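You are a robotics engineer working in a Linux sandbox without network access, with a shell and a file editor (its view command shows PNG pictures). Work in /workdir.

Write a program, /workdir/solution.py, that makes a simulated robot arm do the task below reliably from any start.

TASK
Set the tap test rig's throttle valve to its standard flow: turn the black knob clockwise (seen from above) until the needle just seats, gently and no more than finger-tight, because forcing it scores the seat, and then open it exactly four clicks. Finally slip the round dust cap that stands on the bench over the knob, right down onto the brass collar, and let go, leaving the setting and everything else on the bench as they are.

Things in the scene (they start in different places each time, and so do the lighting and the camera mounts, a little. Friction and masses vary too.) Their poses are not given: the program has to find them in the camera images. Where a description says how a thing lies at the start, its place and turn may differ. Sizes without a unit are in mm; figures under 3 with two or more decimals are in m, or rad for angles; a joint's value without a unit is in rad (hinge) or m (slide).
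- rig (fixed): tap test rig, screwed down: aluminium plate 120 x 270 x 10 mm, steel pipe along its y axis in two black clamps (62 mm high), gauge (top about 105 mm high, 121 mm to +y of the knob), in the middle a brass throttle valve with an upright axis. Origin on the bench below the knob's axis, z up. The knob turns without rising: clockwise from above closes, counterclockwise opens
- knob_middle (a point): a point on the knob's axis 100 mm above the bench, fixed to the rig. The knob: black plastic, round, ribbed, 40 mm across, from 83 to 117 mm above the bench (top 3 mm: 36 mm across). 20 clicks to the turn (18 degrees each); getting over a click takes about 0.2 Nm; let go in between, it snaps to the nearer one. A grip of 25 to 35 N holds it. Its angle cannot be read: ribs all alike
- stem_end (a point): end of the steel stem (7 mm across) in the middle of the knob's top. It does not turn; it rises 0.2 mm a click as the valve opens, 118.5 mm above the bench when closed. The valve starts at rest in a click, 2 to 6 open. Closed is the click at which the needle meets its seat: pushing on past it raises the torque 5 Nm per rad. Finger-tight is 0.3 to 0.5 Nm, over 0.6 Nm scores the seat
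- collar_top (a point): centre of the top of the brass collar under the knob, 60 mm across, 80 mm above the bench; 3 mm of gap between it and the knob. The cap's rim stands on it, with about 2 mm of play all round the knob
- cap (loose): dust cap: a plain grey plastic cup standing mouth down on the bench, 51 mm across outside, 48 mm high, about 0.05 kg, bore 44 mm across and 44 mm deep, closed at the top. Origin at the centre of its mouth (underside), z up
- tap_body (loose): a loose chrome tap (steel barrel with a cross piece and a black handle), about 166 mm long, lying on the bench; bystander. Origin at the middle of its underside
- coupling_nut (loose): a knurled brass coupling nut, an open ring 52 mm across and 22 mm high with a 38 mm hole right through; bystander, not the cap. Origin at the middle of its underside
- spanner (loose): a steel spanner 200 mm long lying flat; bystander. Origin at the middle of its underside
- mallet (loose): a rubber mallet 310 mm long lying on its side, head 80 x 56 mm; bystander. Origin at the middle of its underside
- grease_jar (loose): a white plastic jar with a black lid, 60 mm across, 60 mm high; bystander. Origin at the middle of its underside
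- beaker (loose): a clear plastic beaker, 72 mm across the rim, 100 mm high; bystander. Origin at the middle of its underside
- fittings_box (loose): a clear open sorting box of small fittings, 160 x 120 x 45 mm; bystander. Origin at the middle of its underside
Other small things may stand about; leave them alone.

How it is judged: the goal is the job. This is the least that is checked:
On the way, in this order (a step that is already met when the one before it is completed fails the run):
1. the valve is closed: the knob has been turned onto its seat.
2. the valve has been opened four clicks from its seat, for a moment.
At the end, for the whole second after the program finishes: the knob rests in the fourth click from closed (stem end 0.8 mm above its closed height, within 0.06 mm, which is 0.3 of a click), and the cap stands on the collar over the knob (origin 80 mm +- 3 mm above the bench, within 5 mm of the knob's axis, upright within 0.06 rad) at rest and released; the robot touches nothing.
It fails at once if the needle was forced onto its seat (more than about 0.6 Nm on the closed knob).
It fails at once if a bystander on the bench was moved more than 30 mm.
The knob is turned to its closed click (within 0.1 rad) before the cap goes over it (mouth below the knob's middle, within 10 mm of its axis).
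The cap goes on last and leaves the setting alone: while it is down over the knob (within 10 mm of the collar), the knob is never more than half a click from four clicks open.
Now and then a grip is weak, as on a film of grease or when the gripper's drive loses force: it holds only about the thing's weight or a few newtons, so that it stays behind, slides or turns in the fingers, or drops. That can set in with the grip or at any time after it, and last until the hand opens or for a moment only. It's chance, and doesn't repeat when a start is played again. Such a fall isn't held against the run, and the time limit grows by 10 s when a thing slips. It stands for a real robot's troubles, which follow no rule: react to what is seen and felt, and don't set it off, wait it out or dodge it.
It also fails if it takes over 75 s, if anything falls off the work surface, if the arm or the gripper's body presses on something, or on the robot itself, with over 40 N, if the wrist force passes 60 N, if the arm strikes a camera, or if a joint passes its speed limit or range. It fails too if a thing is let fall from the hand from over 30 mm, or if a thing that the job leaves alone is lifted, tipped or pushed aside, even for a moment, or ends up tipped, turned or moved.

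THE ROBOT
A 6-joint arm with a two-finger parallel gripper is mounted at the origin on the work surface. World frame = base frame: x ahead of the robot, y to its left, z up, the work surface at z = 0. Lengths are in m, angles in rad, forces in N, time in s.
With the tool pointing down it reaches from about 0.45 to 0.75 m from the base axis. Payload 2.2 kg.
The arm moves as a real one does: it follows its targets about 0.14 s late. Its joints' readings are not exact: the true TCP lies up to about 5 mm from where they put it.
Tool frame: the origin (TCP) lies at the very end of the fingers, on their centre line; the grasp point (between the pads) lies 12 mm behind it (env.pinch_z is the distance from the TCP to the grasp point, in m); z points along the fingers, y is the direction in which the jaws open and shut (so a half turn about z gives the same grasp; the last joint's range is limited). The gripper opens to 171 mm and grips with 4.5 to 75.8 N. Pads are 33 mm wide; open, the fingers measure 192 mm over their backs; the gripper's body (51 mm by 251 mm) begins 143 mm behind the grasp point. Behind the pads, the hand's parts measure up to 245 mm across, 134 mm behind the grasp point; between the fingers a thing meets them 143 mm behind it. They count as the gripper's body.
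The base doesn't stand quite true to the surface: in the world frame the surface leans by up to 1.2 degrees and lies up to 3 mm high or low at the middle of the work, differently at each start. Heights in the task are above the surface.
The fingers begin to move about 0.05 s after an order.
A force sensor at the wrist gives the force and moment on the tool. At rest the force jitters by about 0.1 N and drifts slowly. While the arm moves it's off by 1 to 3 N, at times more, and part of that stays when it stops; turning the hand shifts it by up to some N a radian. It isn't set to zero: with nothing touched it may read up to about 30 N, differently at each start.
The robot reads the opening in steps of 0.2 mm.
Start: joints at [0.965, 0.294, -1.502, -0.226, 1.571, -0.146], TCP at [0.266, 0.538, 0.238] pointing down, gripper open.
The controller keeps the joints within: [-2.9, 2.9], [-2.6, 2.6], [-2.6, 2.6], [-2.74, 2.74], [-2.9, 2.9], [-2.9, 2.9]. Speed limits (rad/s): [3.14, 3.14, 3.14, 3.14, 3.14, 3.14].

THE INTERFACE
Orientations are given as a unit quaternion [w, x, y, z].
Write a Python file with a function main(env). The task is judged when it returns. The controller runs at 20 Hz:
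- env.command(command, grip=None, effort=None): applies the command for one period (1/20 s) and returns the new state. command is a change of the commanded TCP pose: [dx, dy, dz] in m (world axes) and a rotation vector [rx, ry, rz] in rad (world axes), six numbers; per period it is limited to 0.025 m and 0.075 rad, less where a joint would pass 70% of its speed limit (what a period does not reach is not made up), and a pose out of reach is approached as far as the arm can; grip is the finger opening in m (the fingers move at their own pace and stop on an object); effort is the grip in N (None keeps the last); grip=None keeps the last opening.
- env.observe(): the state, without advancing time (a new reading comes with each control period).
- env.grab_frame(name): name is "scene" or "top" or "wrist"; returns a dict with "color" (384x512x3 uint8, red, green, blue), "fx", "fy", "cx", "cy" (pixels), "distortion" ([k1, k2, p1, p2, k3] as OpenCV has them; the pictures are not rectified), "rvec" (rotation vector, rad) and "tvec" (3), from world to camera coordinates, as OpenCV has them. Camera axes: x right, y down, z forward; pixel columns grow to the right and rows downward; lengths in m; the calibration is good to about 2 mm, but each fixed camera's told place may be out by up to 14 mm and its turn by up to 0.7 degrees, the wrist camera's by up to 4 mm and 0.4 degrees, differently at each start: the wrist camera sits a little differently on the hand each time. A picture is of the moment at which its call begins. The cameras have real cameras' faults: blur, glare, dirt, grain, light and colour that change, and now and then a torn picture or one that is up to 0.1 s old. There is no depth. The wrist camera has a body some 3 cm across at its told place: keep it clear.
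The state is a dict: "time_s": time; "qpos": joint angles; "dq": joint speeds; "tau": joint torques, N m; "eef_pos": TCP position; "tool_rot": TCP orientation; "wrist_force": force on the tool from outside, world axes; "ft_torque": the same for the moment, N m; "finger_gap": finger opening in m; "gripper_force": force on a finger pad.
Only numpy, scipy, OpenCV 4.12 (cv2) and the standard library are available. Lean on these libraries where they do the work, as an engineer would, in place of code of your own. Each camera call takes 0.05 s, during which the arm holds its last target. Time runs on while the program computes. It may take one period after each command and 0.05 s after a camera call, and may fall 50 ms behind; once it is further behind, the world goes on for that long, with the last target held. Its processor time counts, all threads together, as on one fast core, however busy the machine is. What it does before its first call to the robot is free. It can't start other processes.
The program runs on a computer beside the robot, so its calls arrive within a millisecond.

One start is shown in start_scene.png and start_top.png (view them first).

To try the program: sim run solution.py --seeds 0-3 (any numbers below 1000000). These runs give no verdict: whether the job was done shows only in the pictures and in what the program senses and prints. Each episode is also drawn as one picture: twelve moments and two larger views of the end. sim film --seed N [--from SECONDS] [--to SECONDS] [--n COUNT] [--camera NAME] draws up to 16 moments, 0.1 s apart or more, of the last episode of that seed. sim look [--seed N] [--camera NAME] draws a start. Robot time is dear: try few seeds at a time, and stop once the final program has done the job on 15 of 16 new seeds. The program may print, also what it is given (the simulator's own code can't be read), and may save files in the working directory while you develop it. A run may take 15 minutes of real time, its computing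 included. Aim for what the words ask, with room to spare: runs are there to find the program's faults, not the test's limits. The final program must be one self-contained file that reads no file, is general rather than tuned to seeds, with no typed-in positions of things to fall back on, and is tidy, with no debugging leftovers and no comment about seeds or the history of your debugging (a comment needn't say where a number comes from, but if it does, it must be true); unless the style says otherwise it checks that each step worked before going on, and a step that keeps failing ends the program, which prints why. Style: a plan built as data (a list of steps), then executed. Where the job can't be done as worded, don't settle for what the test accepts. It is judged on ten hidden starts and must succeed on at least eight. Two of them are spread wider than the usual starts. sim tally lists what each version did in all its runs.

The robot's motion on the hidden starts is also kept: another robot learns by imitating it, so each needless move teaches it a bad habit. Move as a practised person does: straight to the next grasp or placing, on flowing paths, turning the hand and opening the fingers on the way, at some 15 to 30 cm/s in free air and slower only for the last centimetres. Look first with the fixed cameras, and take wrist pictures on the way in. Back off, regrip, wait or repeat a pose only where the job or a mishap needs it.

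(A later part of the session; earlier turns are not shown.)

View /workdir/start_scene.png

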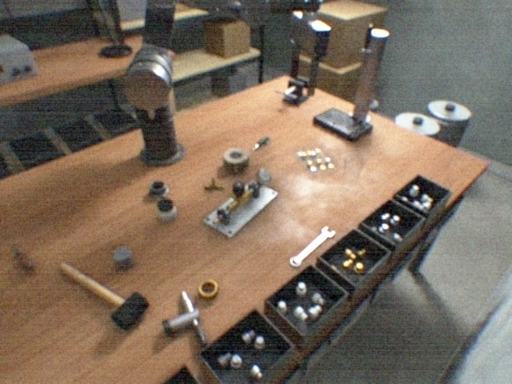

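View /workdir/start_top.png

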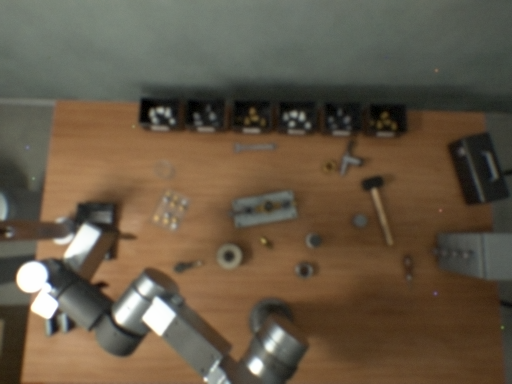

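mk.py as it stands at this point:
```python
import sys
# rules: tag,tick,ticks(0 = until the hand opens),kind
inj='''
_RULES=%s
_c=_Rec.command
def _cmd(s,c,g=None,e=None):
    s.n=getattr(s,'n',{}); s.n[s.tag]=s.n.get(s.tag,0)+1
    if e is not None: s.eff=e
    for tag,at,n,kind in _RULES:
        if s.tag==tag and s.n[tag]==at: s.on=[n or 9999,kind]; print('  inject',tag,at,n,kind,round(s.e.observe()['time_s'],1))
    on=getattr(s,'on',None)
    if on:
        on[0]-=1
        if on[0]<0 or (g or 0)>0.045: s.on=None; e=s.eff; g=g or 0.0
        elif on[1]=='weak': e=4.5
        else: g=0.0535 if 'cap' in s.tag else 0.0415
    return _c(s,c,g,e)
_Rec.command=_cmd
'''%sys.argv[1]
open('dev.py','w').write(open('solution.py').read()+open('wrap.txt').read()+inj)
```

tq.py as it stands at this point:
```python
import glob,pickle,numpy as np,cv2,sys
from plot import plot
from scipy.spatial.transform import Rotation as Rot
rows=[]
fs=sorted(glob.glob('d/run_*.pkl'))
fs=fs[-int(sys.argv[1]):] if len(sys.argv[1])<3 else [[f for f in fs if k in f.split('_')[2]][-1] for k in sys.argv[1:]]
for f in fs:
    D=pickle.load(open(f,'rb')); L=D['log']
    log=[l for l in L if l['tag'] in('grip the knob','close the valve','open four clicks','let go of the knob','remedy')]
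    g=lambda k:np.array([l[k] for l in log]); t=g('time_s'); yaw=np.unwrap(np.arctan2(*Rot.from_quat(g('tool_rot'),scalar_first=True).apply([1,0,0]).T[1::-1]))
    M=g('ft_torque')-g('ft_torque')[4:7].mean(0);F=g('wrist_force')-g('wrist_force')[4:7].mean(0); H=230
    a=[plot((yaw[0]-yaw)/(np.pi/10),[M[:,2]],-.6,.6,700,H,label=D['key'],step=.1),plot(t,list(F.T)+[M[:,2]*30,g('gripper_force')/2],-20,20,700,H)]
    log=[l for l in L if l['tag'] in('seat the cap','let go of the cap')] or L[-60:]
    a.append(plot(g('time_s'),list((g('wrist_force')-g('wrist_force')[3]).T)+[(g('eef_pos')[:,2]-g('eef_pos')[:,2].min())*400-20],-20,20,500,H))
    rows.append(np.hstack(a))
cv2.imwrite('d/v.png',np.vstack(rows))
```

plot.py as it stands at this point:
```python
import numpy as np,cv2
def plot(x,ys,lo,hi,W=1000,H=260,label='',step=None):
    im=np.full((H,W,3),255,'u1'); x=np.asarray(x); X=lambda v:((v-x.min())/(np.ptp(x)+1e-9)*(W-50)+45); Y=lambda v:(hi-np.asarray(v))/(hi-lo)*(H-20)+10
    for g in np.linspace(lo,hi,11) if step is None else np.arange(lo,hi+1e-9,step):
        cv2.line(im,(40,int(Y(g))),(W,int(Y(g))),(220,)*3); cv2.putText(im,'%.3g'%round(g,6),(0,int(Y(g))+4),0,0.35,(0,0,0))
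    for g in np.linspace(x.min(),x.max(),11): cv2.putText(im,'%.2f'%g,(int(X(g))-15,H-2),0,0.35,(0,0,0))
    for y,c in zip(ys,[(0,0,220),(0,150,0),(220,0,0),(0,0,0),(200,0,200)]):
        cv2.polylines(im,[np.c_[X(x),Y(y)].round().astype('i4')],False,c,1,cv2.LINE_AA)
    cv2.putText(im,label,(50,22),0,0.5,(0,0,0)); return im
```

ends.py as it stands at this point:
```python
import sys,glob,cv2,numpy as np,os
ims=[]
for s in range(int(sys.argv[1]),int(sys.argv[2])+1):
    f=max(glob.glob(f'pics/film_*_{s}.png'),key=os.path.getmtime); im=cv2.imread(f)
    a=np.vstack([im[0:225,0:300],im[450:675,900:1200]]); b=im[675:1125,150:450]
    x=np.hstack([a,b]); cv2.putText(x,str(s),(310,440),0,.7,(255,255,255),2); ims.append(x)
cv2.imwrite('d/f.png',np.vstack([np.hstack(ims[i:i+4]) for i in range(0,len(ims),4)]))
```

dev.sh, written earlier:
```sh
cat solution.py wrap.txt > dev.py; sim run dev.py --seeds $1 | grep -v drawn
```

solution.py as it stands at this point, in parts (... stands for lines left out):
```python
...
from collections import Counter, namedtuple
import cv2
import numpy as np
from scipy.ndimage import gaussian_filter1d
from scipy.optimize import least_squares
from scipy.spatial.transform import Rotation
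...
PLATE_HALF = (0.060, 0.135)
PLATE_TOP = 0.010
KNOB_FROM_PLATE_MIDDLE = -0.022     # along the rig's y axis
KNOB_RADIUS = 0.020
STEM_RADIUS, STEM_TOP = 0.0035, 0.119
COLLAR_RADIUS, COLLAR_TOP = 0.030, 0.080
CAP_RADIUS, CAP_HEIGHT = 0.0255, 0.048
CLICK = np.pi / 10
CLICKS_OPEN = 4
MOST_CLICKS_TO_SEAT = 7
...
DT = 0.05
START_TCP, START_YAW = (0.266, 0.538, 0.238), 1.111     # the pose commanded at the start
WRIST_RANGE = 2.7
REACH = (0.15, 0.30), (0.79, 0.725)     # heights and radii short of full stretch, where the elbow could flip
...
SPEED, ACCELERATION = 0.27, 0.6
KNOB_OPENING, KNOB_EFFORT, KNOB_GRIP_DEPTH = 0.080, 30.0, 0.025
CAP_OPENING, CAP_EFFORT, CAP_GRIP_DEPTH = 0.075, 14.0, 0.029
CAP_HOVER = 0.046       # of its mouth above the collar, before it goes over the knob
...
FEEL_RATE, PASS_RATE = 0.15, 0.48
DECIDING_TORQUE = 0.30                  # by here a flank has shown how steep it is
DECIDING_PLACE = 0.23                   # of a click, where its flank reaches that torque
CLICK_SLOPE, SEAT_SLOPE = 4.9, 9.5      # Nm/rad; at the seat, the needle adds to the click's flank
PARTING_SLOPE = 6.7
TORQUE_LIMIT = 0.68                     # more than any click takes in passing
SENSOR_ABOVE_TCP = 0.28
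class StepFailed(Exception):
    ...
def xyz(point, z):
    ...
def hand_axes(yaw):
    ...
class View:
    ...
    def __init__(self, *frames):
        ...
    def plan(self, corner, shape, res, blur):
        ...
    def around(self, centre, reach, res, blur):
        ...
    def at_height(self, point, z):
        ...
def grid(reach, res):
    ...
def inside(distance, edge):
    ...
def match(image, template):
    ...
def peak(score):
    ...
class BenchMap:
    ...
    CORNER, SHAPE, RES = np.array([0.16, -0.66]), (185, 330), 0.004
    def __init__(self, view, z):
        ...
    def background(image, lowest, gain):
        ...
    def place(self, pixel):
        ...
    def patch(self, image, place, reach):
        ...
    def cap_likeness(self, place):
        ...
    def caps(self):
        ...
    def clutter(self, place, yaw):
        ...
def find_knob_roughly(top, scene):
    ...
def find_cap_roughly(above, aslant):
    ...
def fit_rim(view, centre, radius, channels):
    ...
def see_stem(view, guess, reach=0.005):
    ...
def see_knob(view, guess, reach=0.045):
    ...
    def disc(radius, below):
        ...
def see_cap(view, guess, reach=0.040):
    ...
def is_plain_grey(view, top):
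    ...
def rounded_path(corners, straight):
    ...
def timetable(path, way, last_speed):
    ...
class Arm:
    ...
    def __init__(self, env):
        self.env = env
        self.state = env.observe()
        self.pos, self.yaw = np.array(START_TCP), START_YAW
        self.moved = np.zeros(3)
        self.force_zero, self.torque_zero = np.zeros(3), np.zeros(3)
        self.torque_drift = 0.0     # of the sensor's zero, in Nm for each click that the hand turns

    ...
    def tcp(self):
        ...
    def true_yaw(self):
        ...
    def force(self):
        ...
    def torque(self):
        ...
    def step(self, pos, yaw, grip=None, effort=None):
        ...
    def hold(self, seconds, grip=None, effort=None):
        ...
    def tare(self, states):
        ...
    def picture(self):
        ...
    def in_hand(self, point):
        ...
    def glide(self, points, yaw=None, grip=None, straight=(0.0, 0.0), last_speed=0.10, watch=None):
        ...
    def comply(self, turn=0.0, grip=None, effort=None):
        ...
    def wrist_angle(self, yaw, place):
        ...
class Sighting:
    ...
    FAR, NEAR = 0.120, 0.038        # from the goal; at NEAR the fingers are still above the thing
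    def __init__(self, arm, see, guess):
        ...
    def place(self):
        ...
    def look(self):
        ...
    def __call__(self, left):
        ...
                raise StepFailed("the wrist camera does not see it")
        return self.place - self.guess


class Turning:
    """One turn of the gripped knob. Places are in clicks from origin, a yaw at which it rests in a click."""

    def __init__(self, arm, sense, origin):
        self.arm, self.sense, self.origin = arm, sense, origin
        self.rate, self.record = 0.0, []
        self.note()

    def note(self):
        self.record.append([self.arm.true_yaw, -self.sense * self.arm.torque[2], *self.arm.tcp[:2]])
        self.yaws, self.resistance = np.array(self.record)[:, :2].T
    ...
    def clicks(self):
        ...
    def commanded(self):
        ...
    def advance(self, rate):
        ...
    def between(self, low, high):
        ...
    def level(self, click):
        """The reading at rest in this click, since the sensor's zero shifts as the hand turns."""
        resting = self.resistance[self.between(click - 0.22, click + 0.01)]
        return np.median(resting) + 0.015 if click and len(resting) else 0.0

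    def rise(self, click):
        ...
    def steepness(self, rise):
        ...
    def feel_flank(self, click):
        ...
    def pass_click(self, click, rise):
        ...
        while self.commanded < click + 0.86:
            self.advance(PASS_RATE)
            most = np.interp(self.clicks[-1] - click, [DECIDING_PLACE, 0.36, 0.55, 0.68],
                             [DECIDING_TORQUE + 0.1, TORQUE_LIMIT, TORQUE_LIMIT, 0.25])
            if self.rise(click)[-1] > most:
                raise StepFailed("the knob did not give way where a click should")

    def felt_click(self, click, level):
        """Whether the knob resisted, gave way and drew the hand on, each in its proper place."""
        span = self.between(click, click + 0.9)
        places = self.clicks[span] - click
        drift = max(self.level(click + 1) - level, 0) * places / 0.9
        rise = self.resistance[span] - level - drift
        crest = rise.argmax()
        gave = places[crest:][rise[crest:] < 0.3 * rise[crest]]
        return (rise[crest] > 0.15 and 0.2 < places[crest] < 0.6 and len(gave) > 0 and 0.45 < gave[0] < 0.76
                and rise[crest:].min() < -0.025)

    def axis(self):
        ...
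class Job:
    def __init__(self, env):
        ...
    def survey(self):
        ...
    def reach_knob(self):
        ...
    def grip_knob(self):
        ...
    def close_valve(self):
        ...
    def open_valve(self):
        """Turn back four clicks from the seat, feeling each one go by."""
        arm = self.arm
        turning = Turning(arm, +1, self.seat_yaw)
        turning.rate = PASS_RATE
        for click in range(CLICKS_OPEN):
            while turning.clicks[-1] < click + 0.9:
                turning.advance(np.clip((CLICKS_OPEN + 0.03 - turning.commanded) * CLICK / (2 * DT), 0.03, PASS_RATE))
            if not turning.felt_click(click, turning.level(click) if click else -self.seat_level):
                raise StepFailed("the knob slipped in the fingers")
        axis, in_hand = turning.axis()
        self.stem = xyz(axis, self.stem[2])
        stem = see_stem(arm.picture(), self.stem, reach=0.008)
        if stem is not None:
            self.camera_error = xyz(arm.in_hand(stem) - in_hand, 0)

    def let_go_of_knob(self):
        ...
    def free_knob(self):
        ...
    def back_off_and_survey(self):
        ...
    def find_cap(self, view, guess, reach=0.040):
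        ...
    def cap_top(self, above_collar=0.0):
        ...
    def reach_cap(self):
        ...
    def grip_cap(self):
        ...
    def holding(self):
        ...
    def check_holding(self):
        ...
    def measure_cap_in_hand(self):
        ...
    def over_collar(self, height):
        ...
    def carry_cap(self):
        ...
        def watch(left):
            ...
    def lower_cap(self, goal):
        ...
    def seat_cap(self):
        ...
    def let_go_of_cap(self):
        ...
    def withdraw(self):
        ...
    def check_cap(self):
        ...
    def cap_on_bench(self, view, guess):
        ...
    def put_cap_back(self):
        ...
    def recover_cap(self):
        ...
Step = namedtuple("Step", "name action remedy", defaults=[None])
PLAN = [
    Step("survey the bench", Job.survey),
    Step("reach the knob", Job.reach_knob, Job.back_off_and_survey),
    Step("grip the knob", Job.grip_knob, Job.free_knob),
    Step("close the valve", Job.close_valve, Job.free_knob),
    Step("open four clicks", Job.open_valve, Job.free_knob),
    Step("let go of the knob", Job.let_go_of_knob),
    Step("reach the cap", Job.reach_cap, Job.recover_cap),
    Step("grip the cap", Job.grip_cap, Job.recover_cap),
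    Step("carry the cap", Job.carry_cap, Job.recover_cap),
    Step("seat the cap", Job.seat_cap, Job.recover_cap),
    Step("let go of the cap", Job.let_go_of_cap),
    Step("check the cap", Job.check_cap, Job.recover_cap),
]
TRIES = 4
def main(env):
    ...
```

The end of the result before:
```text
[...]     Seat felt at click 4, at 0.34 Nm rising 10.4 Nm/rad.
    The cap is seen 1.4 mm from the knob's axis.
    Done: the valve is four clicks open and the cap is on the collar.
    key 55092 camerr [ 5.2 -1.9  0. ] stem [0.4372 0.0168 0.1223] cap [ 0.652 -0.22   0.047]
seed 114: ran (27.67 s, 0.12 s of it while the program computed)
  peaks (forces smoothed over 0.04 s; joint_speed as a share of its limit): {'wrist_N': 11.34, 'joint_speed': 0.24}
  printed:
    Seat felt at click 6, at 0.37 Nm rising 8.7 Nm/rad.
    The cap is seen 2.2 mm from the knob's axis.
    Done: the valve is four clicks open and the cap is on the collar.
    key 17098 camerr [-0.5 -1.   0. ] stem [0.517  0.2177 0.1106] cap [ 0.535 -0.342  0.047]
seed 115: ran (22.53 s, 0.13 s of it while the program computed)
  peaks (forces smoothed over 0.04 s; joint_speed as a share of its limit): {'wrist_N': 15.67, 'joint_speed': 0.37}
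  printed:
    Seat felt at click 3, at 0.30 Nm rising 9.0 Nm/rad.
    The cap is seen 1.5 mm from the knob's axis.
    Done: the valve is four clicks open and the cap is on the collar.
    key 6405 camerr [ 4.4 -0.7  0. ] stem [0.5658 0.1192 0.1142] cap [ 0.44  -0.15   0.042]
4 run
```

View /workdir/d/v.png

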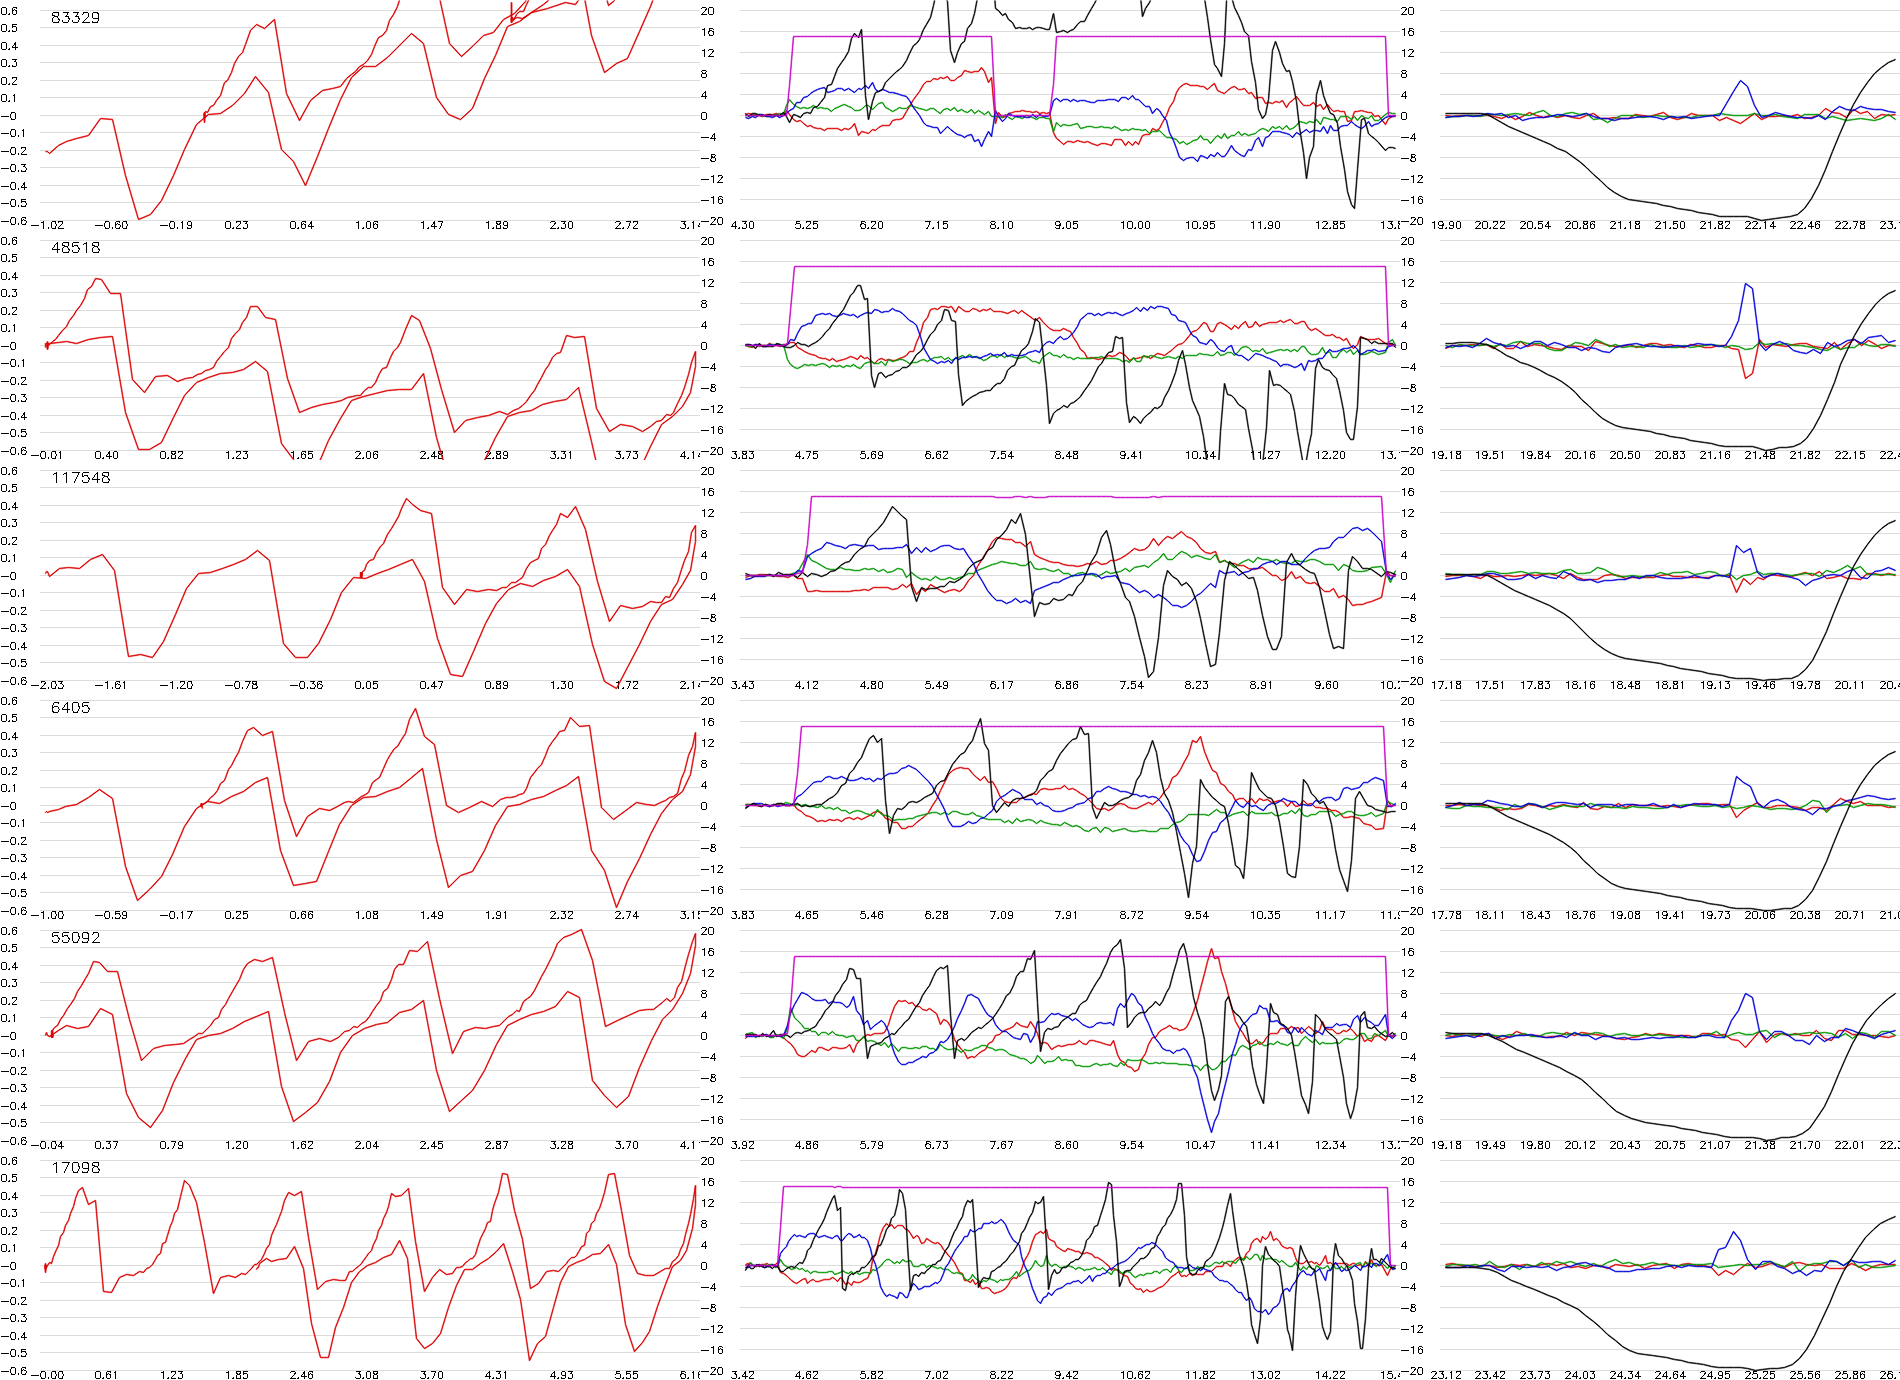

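```bash
cd /workdir; python3 - <<'E'
import glob,pickle,numpy as np
from scipy.spatial.transform import Rotation as Rot
D=pickle.load(open(sorted(glob.glob('/workdir/d/run_*83329.pkl'))[-1],'rb'))
L=[l for l in D['log'] if 4.7<l['time_s']<8.1]; y=lambda l:np.arctan2(*Rot.from_quat(l['tool_rot'],scalar_first=True).apply([1,0,0])[1::-1])/(np.pi/10)
for l in L[12:]: print(l['tag'][:6],round(l['time_s'],2),round(y(L[0])-y(l),3),round(l['ft_torque'][2]-L[0]['ft_torque'][2],3))
E
```

```text
close  5.35 0.056 0.056
close  5.4 0.077 0.086
close  5.45 0.1 0.112
close  5.5 0.122 0.191
close  5.55 0.145 0.197
close  5.6 0.168 0.247
close  5.65 0.192 0.3
close  5.7 0.215 0.339
close  5.75 0.238 0.362
close  5.8 0.261 0.407
close  5.85 0.289 0.487
close  5.9 0.33 0.52
close  5.95 0.384 0.498
close  6.0 0.448 0.547
close  6.05 0.524 0.125
close  6.1 0.602 -0.026
close  6.15 0.675 0.086
close  6.2 0.75 0.144
close  6.25 0.816 0.155
close  6.3 0.867 0.165
close  6.35 0.906 0.213
close  6.4 0.937 0.235
close  6.45 0.965 0.253
close  6.5 0.991 0.28
close  6.55 1.016 0.293
close  6.6 1.04 0.314
close  6.65 1.064 0.347
close  6.7 1.087 0.393
close  6.75 1.111 0.445
close  6.8 1.135 0.457
close  6.85 1.158 0.484
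close  6.9 1.182 0.545
close  6.95 1.205 0.58
close  7.0 1.229 0.622
close  7.05 1.257 0.696
close  7.1 1.295 0.816
close  7.15 1.346 0.905
close  7.2 1.413 0.782
close  7.25 1.484 0.723
close  7.3 1.563 0.41
close  7.35 1.642 0.338
close  7.4 1.714 0.4
close  7.45 1.782 0.459
close  7.5 1.842 0.473
close  7.55 1.907 0.55
close  7.6 1.976 0.581
close  7.65 2.048 0.65
close  7.7 2.121 0.78
close  7.75 2.193 0.925
close  7.8 2.266 1.104
close  7.85 2.341 1.163
remedy 7.9 2.416 1.043
remedy 7.95 2.43 0.677
remedy 8.0 2.395 0.669
remedy 8.05 2.371 0.635
```

```bash
cd /workdir; python3 - <<'E'
s=open('solution.py').read()
def rep(a,b):
    global s
    assert s.count(a)==1,a; s=s.replace(a,b)
rep('''        resting = self.resistance[self.between(click - 0.22, click + 0.01)]
        return np.median(resting) + 0.015 if click and len(resting) else 0.0
''','''        if click == 0:
            return self.first_level
        resting = self.resistance[self.between(click - 0.22, click + 0.01)]
        return np.median(resting) + 0.015 if len(resting) else self.level(click - 1) + self.arm.torque_drift
''')
rep('''    def __init__(self, arm, sense, origin):
        self.arm, self.sense, self.origin = arm, sense, origin
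''','''    def __init__(self, arm, sense, origin, first_level=0.0):
        self.arm, self.sense, self.origin, self.first_level = arm, sense, origin, first_level
''')
rep("def felt_click(self, click, level):","def felt_click(self, click):")
rep("        places = self.clicks[span] - click\n","        places, level = self.clicks[span] - click, self.level(click)\n")
rep("Turning(arm, +1, self.seat_yaw)","Turning(arm, +1, self.seat_yaw, -self.seat_level)")
rep("turning.felt_click(click, turning.level(click) if click else -self.seat_level)","turning.felt_click(click)")
open('solution.py','w').write(s)
E
sed -n '/^class Turning/,/^# -----/p' solution.py; sh dev.sh 101
r(){ python3 mk.py "$2"; sim run dev.py --seeds $1 | grep -v drawn; }
r 101 "[('close the valve',45,5,'open'),('open four clicks',40,4,'open')]"; python3 tq.py 2
```

```text
class Turning:
    """One turn of the gripped knob. Places are in clicks from origin, a yaw at which it rests in a click."""

    def __init__(self, arm, sense, origin, first_level=0.0):
        self.arm, self.sense, self.origin, self.first_level = arm, sense, origin, first_level
        self.rate, self.record = 0.0, []
        self.note()

    def note(self):
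        self.record.append([self.arm.true_yaw, -self.sense * self.arm.torque[2], *self.arm.tcp[:2]])
        self.yaws, self.resistance = np.array(self.record)[:, :2].T

    @property
    def clicks(self):
        return self.sense * (self.yaws - self.origin) / CLICK

    @property
    def commanded(self):
        return self.sense * (self.arm.yaw - self.origin) / CLICK

    def advance(self, rate):
        self.rate = np.clip(rate, 0.55 * self.rate, self.rate + 0.12)
        self.arm.comply(self.sense * self.rate * DT)
        self.note()

    def between(self, low, high):
        return (self.clicks >= low) & (self.clicks <= high)

    def level(self, click):
        """The reading at rest in this click, since the sensor's zero shifts as the hand turns."""
        if click == 0:
            return self.first_level
        resting = self.resistance[self.between(click - 0.22, click + 0.01)]
        return np.median(resting) + 0.015 if len(resting) else self.level(click - 1) + self.arm.torque_drift

    def rise(self, click):
        """The resistance over that at rest in this click, with the sensor's drift taken out."""
        level = self.level(click)
        if click:
            self.arm.torque_drift = np.clip(level - self.level(click - 1), -0.3, 0.3)
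        return self.resistance - level - self.arm.torque_drift * (self.clicks - click + (0.05 if click else 0))

    def steepness(self, rise):
        """Of the flank climbed so far, in Nm/rad. Its last stretch counts too, in case the grip gave lower down."""
        foot = min(max([-1, *np.flatnonzero(rise < 0.1)]) + 1, len(rise) - 3)
        whole, last = (np.polyfit(self.clicks[i:] * CLICK, rise[i:], 1)[0] for i in (foot, -4))
        return max(whole, last - 1.2)

    def feel_flank(self, click):
        """Creep up the flank beyond this click. Returns its slope and the rise in torque."""
        while True:
            rise = self.rise(click)
            crest = rise[self.between(click, click + 1)].max(initial=0)
            if rise[-1] > DECIDING_TORQUE and len(rise) > 3:
                slope = self.steepness(rise)
                if abs(slope - PARTING_SLOPE) > 0.8 or rise[-1] > DECIDING_TORQUE + 0.07:
                    return slope, rise[-1]
            if crest > 0.17 and rise[-1] < -0.06 and self.clicks[-1] > click + 0.45:
                return 0.0, rise[-1]
            if self.clicks[-1] > click + (0.45 if crest < 0.15 else 0.75):
                raise StepFailed("the knob slipped in the fingers")
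            self.advance(FEEL_RATE)

    def pass_click(self, click, rise):
        """From this far up its flank, go briskly over the crest and down to the next click."""
        if rise > 0:
            place = DECIDING_PLACE + (rise - DECIDING_TORQUE) / (CLICK_SLOPE * CLICK)
            self.origin = self.yaws[-1] - self.sense * (click + place) * CLICK
        while self.commanded < click + 0.86:
            self.advance(PASS_RATE)
            most = np.interp(self.clicks[-1] - click, [DECIDING_PLACE, 0.36, 0.55, 0.68],
                             [DECIDING_TORQUE + 0.1, TORQUE_LIMIT, TORQUE_LIMIT, 0.25])
            if self.rise(click)[-1] > most:
                raise StepFailed("the knob did not give way where a click should")

    def felt_click(self, click):
        """Whether the knob resisted, gave way and drew the hand on, each in its proper place."""
        span = self.between(click, click + 0.9)
        places, level = self.clicks[span] - click, self.level(click)
        drift = max(self.level(click + 1) - level, 0) * places / 0.9
        rise = self.resistance[span] - level - drift
        crest = rise.argmax()
        gave = places[crest:][rise[crest:] < 0.3 * rise[crest]]
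        return (rise[crest] > 0.15 and 0.2 < places[crest] < 0.6 and len(gave) > 0 and 0.45 < gave[0] < 0.76
                and rise[crest:].min() < -0.025)

    def axis(self):
        """The knob's axis, from the arc that the TCP was drawn round, and where it lies in the hand."""
        rows = np.vstack([np.hstack([np.eye(2), -hand_axes(yaw)[:2, :1]]) for yaw in self.yaws])
        x, y, along = np.linalg.lstsq(rows, np.array(self.record)[:, 2:].ravel(), rcond=None)[0]
        return np.array([x, y]), np.array([along, 0, 0])


# ---------------------------------------------------------------- the steps
seed 101: ran (23.32 s, 0.12 s of it while the program computed)
  peaks (forces smoothed over 0.04 s; joint_speed as a share of its limit): {'wrist_N': 9.33, 'joint_speed': 0.29}
  printed:
    Seat felt at click 3, at 0.35 Nm rising 8.4 Nm/rad.
    The cap is seen 1.1 mm from the knob's axis.
    Done: the valve is four clicks open and the cap is on the collar.
    key 83329 camerr [-0.9 -1.3  0. ] stem [0.6418 0.0176 0.1208] cap [ 0.475 -0.283  0.045]
1 run
seed 101: ran (23.32 s, 0.12 s of it while the program computed)
  peaks (forces smoothed over 0.04 s; joint_speed as a share of its limit): {'wrist_N': 9.59, 'joint_speed': 0.29}
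  printed:
      inject close the valve 45 5 open 7.3
    Seat felt at click 3, at 0.37 Nm rising 8.9 Nm/rad.
      inject open four clicks 40 4 open 11.3
    The cap is seen 1.0 mm from the knob's axis.
    Done: the valve is four clicks open and the cap is on the collar.
    key 83329 camerr [-0.6 -1.3  0. ] stem [0.6416 0.0174 0.121 ] cap [ 0.475 -0.283  0.045]
1 run
```

```bash
cd /workdir; python3 - <<'E'
import glob,pickle,numpy as np,cv2
from plot import plot
from scipy.spatial.transform import Rotation as Rot
D=pickle.load(open(sorted(glob.glob('/workdir/d/run_*83329.pkl'))[-1],'rb'))
L=[l for l in D['log'] if l['tag'] in('close the valve','open four clicks','let go of the knob')]; y=lambda l:np.arctan2(*Rot.from_quat(l['tool_rot'],scalar_first=True).apply([1,0,0])[1::-1])/(np.pi/10)
c=np.array([y(l) for l in L])-D['job']['seat_yaw']/(np.pi/10); t=[l['time_s'] for l in L]; M=np.array([l['ft_torque'][2] for l in L]); M-=M[0]; G=np.array([l['gripper_force'] for l in L])/100
cv2.imwrite('d/v.png',np.vstack([plot(t,[M,G,c/4],-.8,1.3,1500,400),plot(c,[M,G],-.8,1.3,1500,400)]))
E
```

View /workdir/d/v.png

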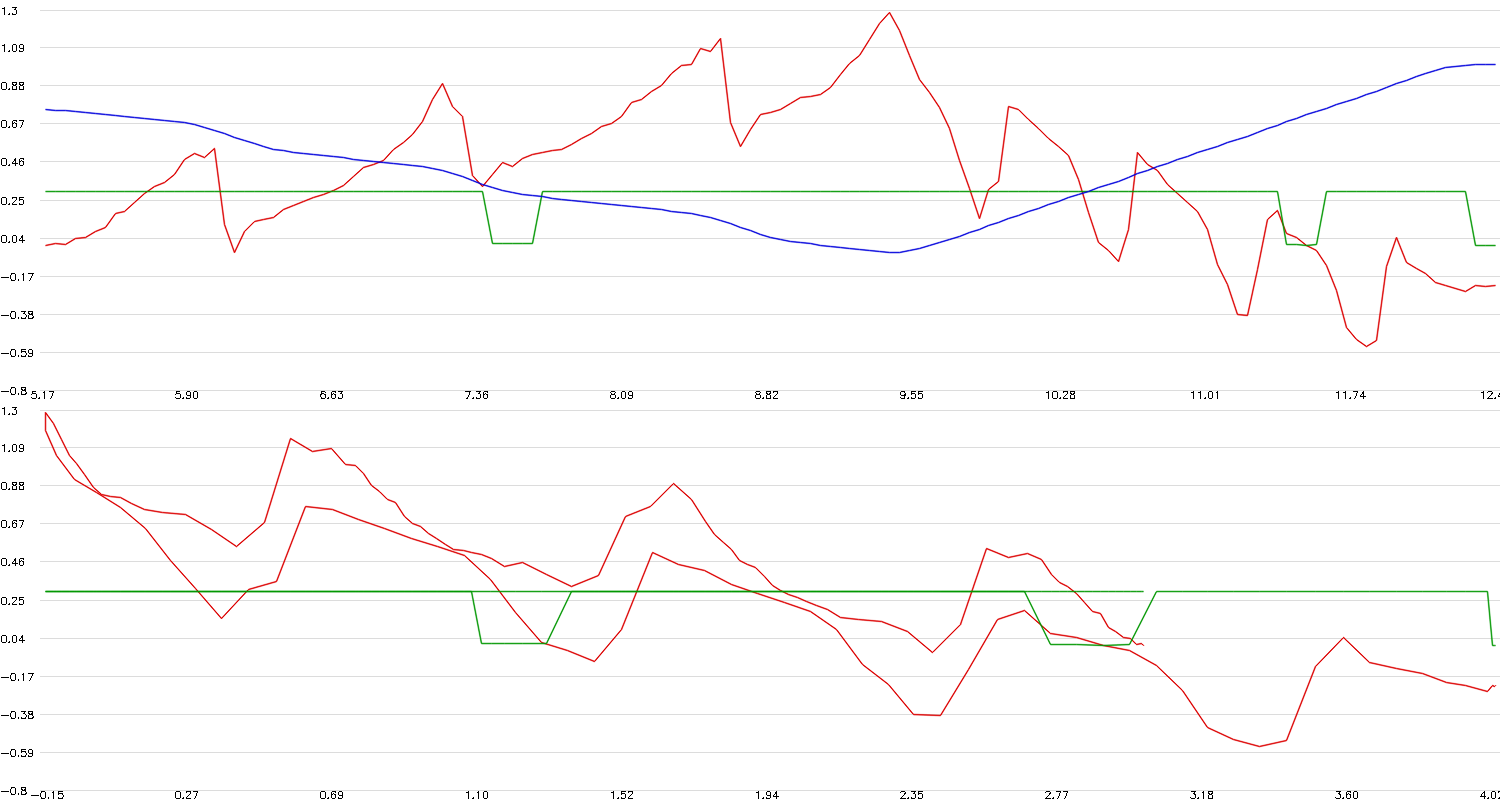

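```bash
cd /workdir; python3 - <<'E'
s=open('solution.py').read()
def rep(a,b):
    global s
    assert s.count(a)==1,a; s=s.replace(a,b)
rep("-0.3, 0.3)","-0.5, 0.5)")
rep('''        self.torque_drift = 0.0     # of the sensor's zero, in Nm for each click that the hand turns
''','''        # How the torque's zero shifts, in Nm for each click turned. Until it has been measured,
        # the guess leans against taking the first flank for the seat, since the valve starts open.
        self.torque_drift = 0.12
''')
open('solution.py','w').write(s)
E
sim run solution.py --seeds 200-207 | grep -v -e drawn -e printed
```

```text
seed 200: ran (21.22 s, 0.12 s of it while the program computed)
  peaks (forces smoothed over 0.04 s; joint_speed as a share of its limit): {'wrist_N': 9.57, 'joint_speed': 0.29}
    Seat felt at click 2, at 0.31 Nm rising 10.5 Nm/rad.
    The cap is seen 1.5 mm from the knob's axis.
    Done: the valve is four clicks open and the cap is on the collar.
seed 201: ran (26.52 s, 0.12 s of it while the program computed)
  peaks (forces smoothed over 0.04 s; joint_speed as a share of its limit): {'wrist_N': 10.92, 'joint_speed': 0.23}
    Seat felt at click 5, at 0.36 Nm rising 9.6 Nm/rad.
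    The cap is seen 1.5 mm from the knob's axis.
    Done: the valve is four clicks open and the cap is on the collar.
seed 202: ran (26.74 s, 0.14 s of it while the program computed)
  peaks (forces smoothed over 0.04 s; joint_speed as a share of its limit): {'wrist_N': 10.76, 'joint_speed': 0.3}
    Seat felt at click 3, at 0.32 Nm rising 9.0 Nm/rad.
    16.3 s, carry the cap: the cap slides in the fingers
    The cap is seen 1.9 mm from the knob's axis.
    Done: the valve is four clicks open and the cap is on the collar.
seed 203: ran (22.98 s, 0.13 s of it while the program computed)
  peaks (forces smoothed over 0.04 s; joint_speed as a share of its limit): {'wrist_N': 15.64, 'joint_speed': 0.27}
    Seat felt at click 3, at 0.35 Nm rising 8.7 Nm/rad.
    The cap is seen 1.7 mm from the knob's axis.
    Done: the valve is four clicks open and the cap is on the collar.
seed 204: ran (21.85 s, 0.1 s of it while the program computed)
  peaks (forces smoothed over 0.04 s; joint_speed as a share of its limit): {'wrist_N': 10.7, 'joint_speed': 0.32}
    Seat felt at click 3, at 0.33 Nm rising 9.1 Nm/rad.
    The cap is seen 0.4 mm from the knob's axis.
    Done: the valve is four clicks open and the cap is on the collar.
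seed 205: ran (24.02 s, 0.12 s of it while the program computed)
  peaks (forces smoothed over 0.04 s; joint_speed as a share of its limit): {'wrist_N': 13.89, 'joint_speed': 0.3}
    Seat felt at click 4, at 0.38 Nm rising 10.2 Nm/rad.
    The cap is seen 0.9 mm from the knob's axis.
    Done: the valve is four clicks open and the cap is on the collar.
seed 206: ran (26.33 s, 0.13 s of it while the program computed)
  peaks (forces smoothed over 0.04 s; joint_speed as a share of its limit): {'wrist_N': 14.49, 'joint_speed': 0.25}
    Seat felt at click 6, at 0.38 Nm rising 10.0 Nm/rad.
    The cap is seen 1.0 mm from the knob's axis.
    Done: the valve is four clicks open and the cap is on the collar.
seed 207: ran (22.72 s, 0.12 s of it while the program computed)
  peaks (forces smoothed over 0.04 s; joint_speed as a share of its limit): {'wrist_N': 17.96, 'joint_speed': 0.29}
    Seat felt at click 3, at 0.33 Nm rising 9.3 Nm/rad.
    The cap is seen 1.3 mm from the knob's axis.
    Done: the valve is four clicks open and the cap is on the collar.
8 run
```

```bash
cd /workdir; sim run solution.py --seeds 208-215 | grep -v -e drawn -e printed; python3 ends.py 200 215; sim tally | tail -8
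```

View /workdir/d/f.png

```text
seed 208: ran (26.61 s, 0.16 s of it while the program computed)
  peaks (forces smoothed over 0.04 s; joint_speed as a share of its limit): {'wrist_N': 15.62, 'joint_speed': 0.36}
    Seat felt at click 6, at 0.30 Nm rising 10.0 Nm/rad.
    The cap is seen 1.4 mm from the knob's axis.
    Done: the valve is four clicks open and the cap is on the collar.
seed 209: ran (24.97 s, 0.12 s of it while the program computed)
  peaks (forces smoothed over 0.04 s; joint_speed as a share of its limit): {'wrist_N': 14.04, 'joint_speed': 0.32}
    Seat felt at click 4, at 0.32 Nm rising 9.2 Nm/rad.
    The cap is seen 0.8 mm from the knob's axis.
    Done: the valve is four clicks open and the cap is on the collar.
seed 210: ran (22.59 s, 0.14 s of it while the program computed)
  peaks (forces smoothed over 0.04 s; joint_speed as a share of its limit): {'wrist_N': 11.04, 'joint_speed': 0.26}
    Seat felt at click 3, at 0.37 Nm rising 11.3 Nm/rad.
    The cap is seen 1.1 mm from the knob's axis.
    Done: the valve is four clicks open and the cap is on the collar.
seed 211: ran (22.22 s, 0.12 s of it while the program computed)
  peaks (forces smoothed over 0.04 s; joint_speed as a share of its limit): {'wrist_N': 10.8, 'joint_speed': 0.28}
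    Seat felt at click 3, at 0.31 Nm rising 8.6 Nm/rad.
    The cap is seen 1.5 mm from the knob's axis.
    Done: the valve is four clicks open and the cap is on the collar.
seed 212: ran (26.27 s, 0.12 s of it while the program computed)
  peaks (forces smoothed over 0.04 s; joint_speed as a share of its limit): {'wrist_N': 16.43, 'joint_speed': 0.3}
    Seat felt at click 5, at 0.31 Nm rising 9.3 Nm/rad.
    The cap is seen 1.4 mm from the knob's axis.
    Done: the valve is four clicks open and the cap is on the collar.
seed 213: ran (22.37 s, 0.12 s of it while the program computed)
  peaks (forces smoothed over 0.04 s; joint_speed as a share of its limit): {'wrist_N': 10.3, 'joint_speed': 0.24}
    Seat felt at click 3, at 0.37 Nm rising 9.1 Nm/rad.
    The cap is seen 1.2 mm from the knob's axis.
    Done: the valve is four clicks open and the cap is on the collar.
seed 214: ran (24.06 s, 0.11 s of it while the program computed)
  peaks (forces smoothed over 0.04 s; joint_speed as a share of its limit): {'wrist_N': 15.34, 'joint_speed': 0.25}
    Seat felt at click 4, at 0.30 Nm rising 9.6 Nm/rad.
    The cap is seen 1.4 mm from the knob's axis.
    Done: the valve is four clicks open and the cap is on the collar.
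seed 215: ran (22.93 s, 0.13 s of it while the program computed)
  peaks (forces smoothed over 0.04 s; joint_speed as a share of its limit): {'wrist_N': 13.96, 'joint_speed': 0.32}
    Seat felt at click 4, at 0.35 Nm rising 10.5 Nm/rad.
    The cap is seen 0.9 mm from the knob's axis.
    Done: the valve is four clicks open and the cap is on the collar.
8 run
version 17, dev.py: 1 runs, on seeds 3; peak wrist force 10 N, highest fall 142 mm, largest shift of a thing to be left alone 0 mm
version 18, dev.py: 1 runs, on seeds 9; peak wrist force 18 N, highest fall 50 mm, largest shift of a thing to be left alone 0 mm
version 19, solution.py: 8 runs, on seeds 100-107; peak wrist force 16 N, highest fall 0 mm, largest shift of a thing to be left alone 0 mm
version 20, dev.py: 1 runs, on seeds 101; peak wrist force 8 N, highest fall 0 mm, largest shift of a thing to be left alone 0 mm
version 21, dev.py: 6 runs, on seeds 10,101,112-115; peak wrist force 24 N, highest fall 0 mm, largest shift of a thing to be left alone 0 mm
version 22, dev.py: 1 runs, on seeds 101; peak wrist force 9 N, highest fall 0 mm, largest shift of a thing to be left alone 0 mm
version 23, dev.py: 1 runs, on seeds 101; peak wrist force 10 N, highest fall 0 mm, largest shift of a thing to be left alone 0 mm
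version 24, solution.py as it stands: 16 runs, on seeds 200-215; peak wrist force 18 N, highest fall 0 mm, largest shift of a thing to be left alone 0 mm
```

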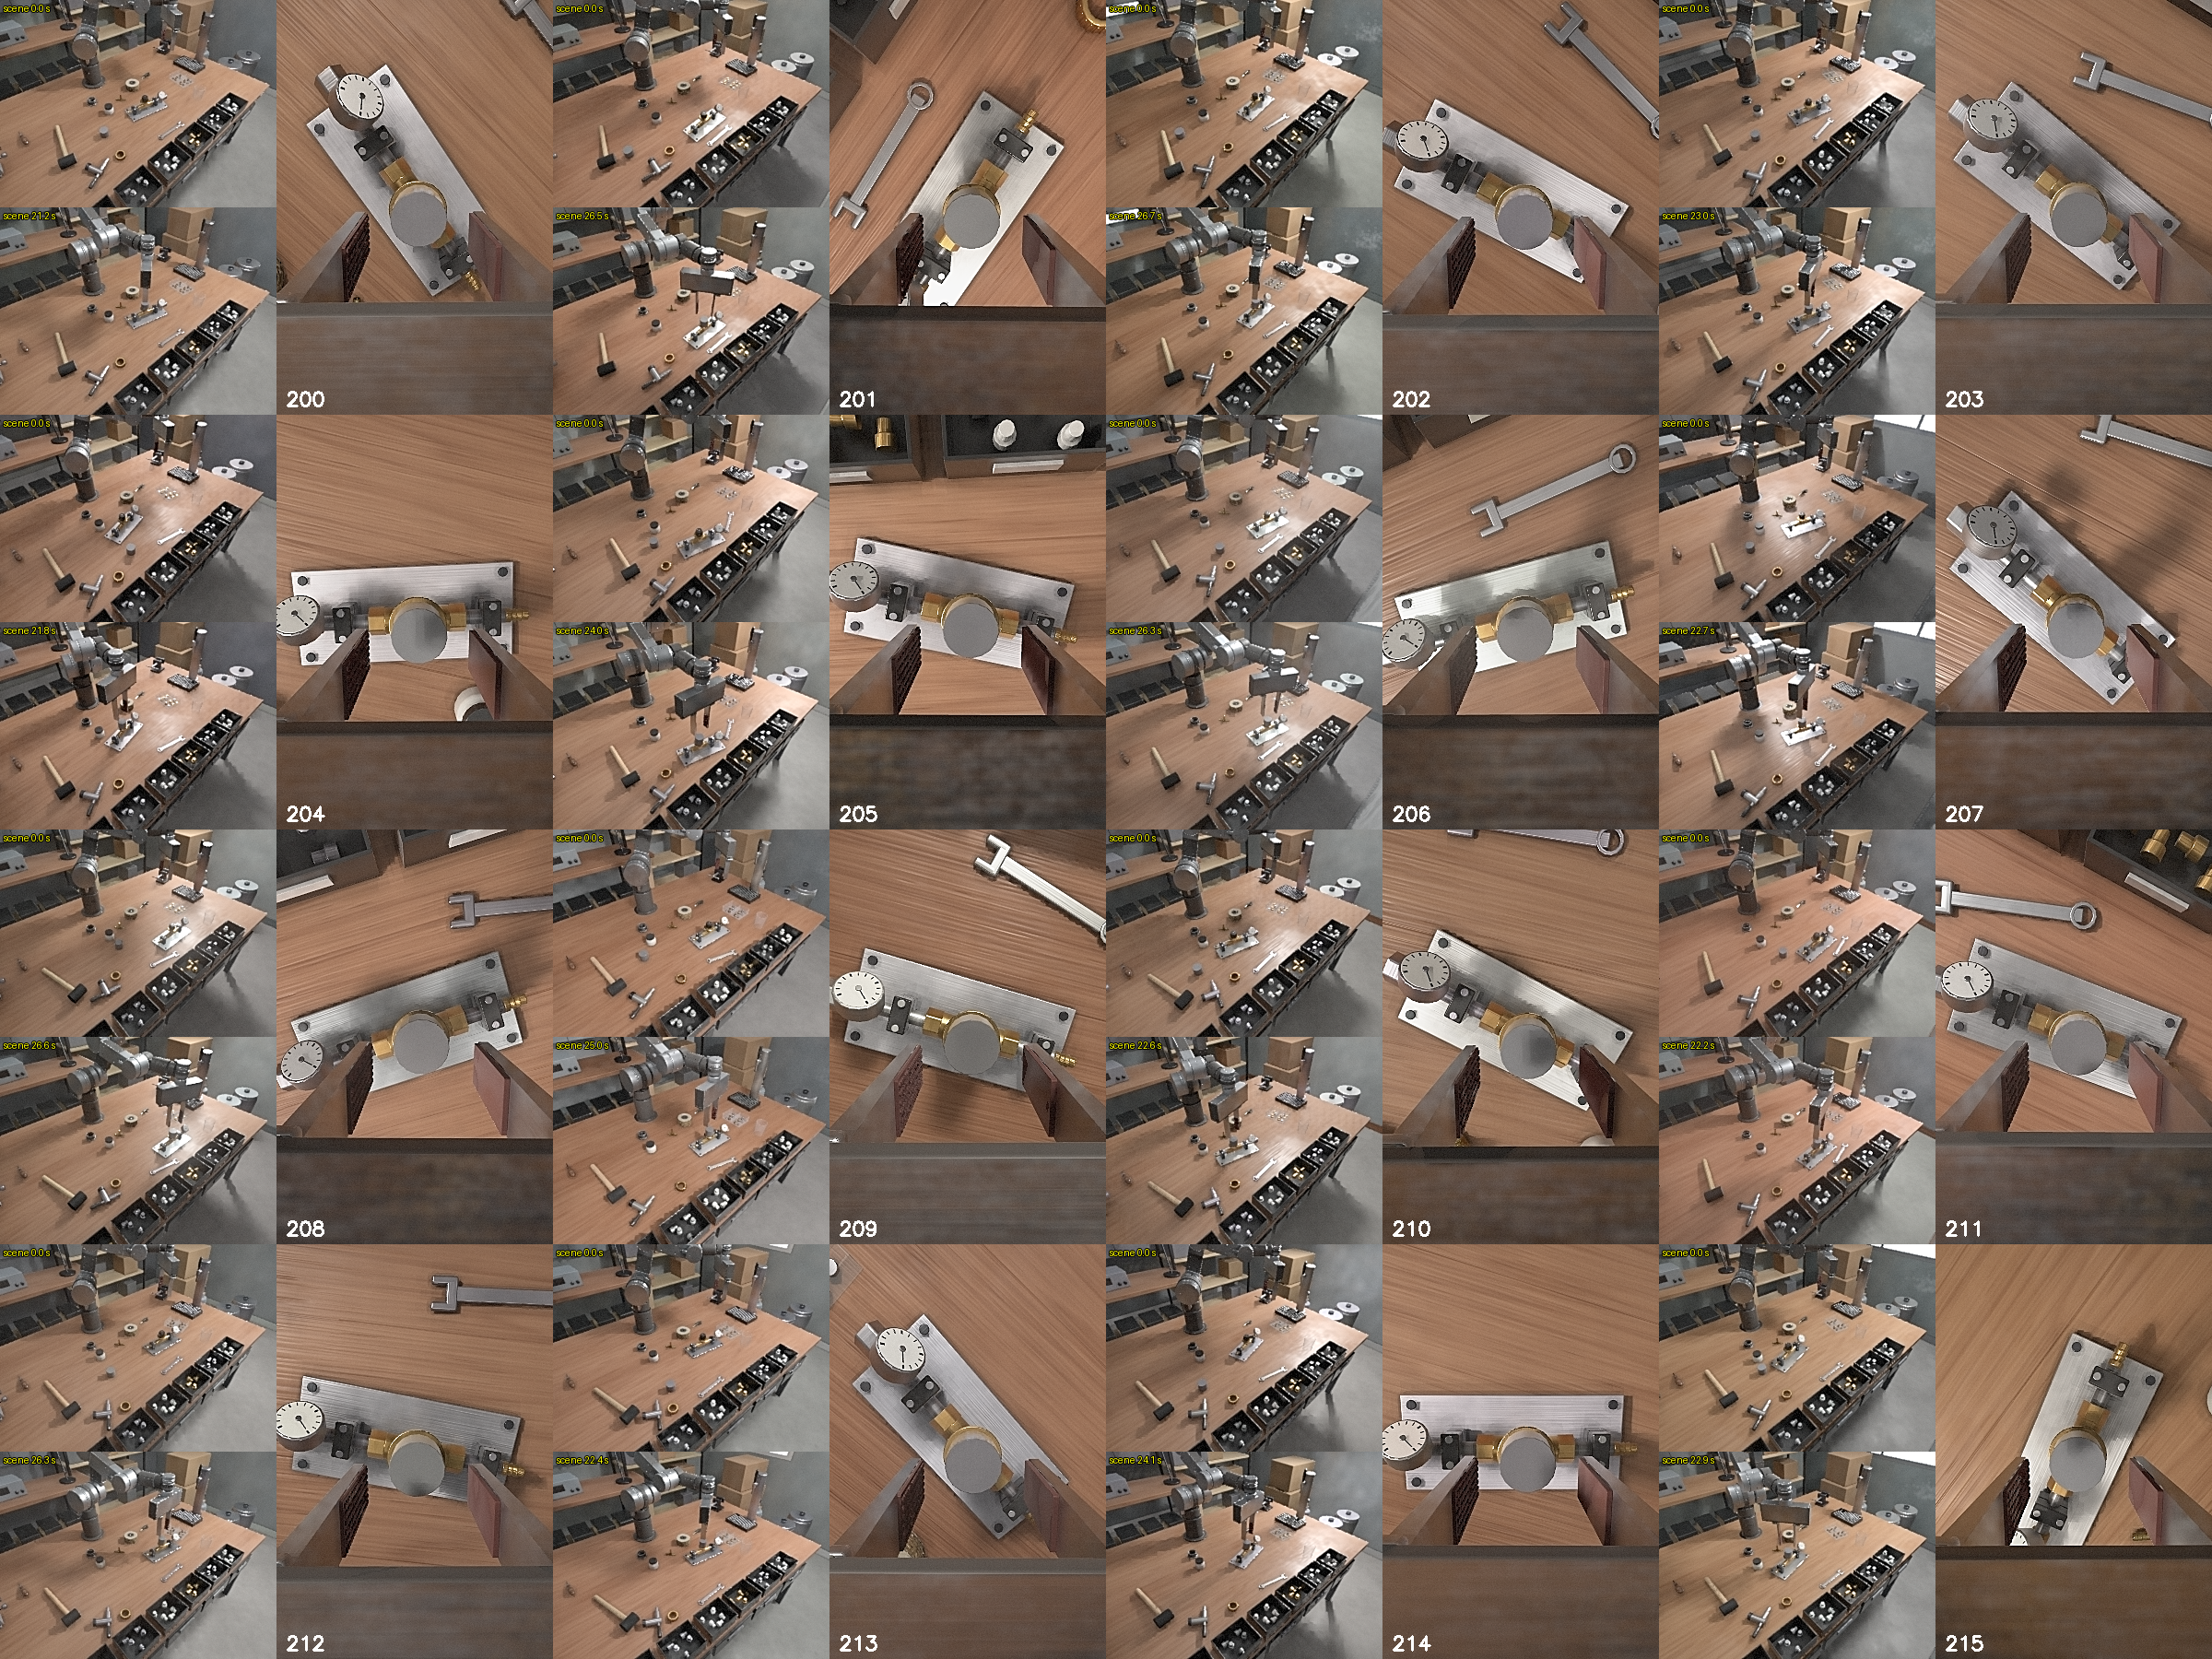

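```bash
cd /workdir; grep -n -i -E "seed|debug|DEV|pickle|open\(" solution.py; awk 'length>120' solution.py; wc -l solution.py; python3 - <<'E'
import ast,re
s=open('solution.py').read()
for n in {x.name for x in ast.walk(ast.parse(s)) if isinstance(x,(ast.FunctionDef,ast.ClassDef))}|set(re.findall(r'\b[A-Z][A-Z_]{2,}\b',s)):
    if len(re.findall(r'\b'+n+r'\b',s))<2: print('used once:',n)
E
sim tally | head -17
```

```text
852 solution.py
used once: __call__
used once: BORDER_REPLICATE
used once: main
versions 1-12: 52 runs
version 13, reach.py: 1 runs, on seeds 3; peak wrist force 42 N, highest fall 0 mm, largest shift of a thing to be left alone 0 mm
version 14, dev.py: 1 runs, on seeds 5; peak wrist force 15 N, highest fall 0 mm, largest shift of a thing to be left alone 0 mm
version 15, dev.py: 1 runs, on seeds 9; peak wrist force 16 N, highest fall 62 mm, largest shift of a thing to be left alone 0 mm
version 16, dev.py: 1 runs, on seeds 3; peak wrist force 57 N, highest fall 129 mm, largest shift of a thing to be left alone 229 mm
version 17, dev.py: 1 runs, on seeds 3; peak wrist force 10 N, highest fall 142 mm, largest shift of a thing to be left alone 0 mm
version 18, dev.py: 1 runs, on seeds 9; peak wrist force 18 N, highest fall 50 mm, largest shift of a thing to be left alone 0 mm
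version 19, solution.py: 8 runs, on seeds 100-107; peak wrist force 16 N, highest fall 0 mm, largest shift of a thing to be left alone 0 mm
version 20, dev.py: 1 runs, on seeds 101; peak wrist force 8 N, highest fall 0 mm, largest shift of a thing to be left alone 0 mm
version 21, dev.py: 6 runs, on seeds 10,101,112-115; peak wrist force 24 N, highest fall 0 mm, largest shift of a thing to be left alone 0 mm
version 22, dev.py: 1 runs, on seeds 101; peak wrist force 9 N, highest fall 0 mm, largest shift of a thing to be left alone 0 mm
version 23, dev.py: 1 runs, on seeds 101; peak wrist force 10 N, highest fall 0 mm, largest shift of a thing to be left alone 0 mm
version 24, solution.py as it stands: 16 runs, on seeds 200-215; peak wrist force 18 N, highest fall 0 mm, largest shift of a thing to be left alone 0 mm
```

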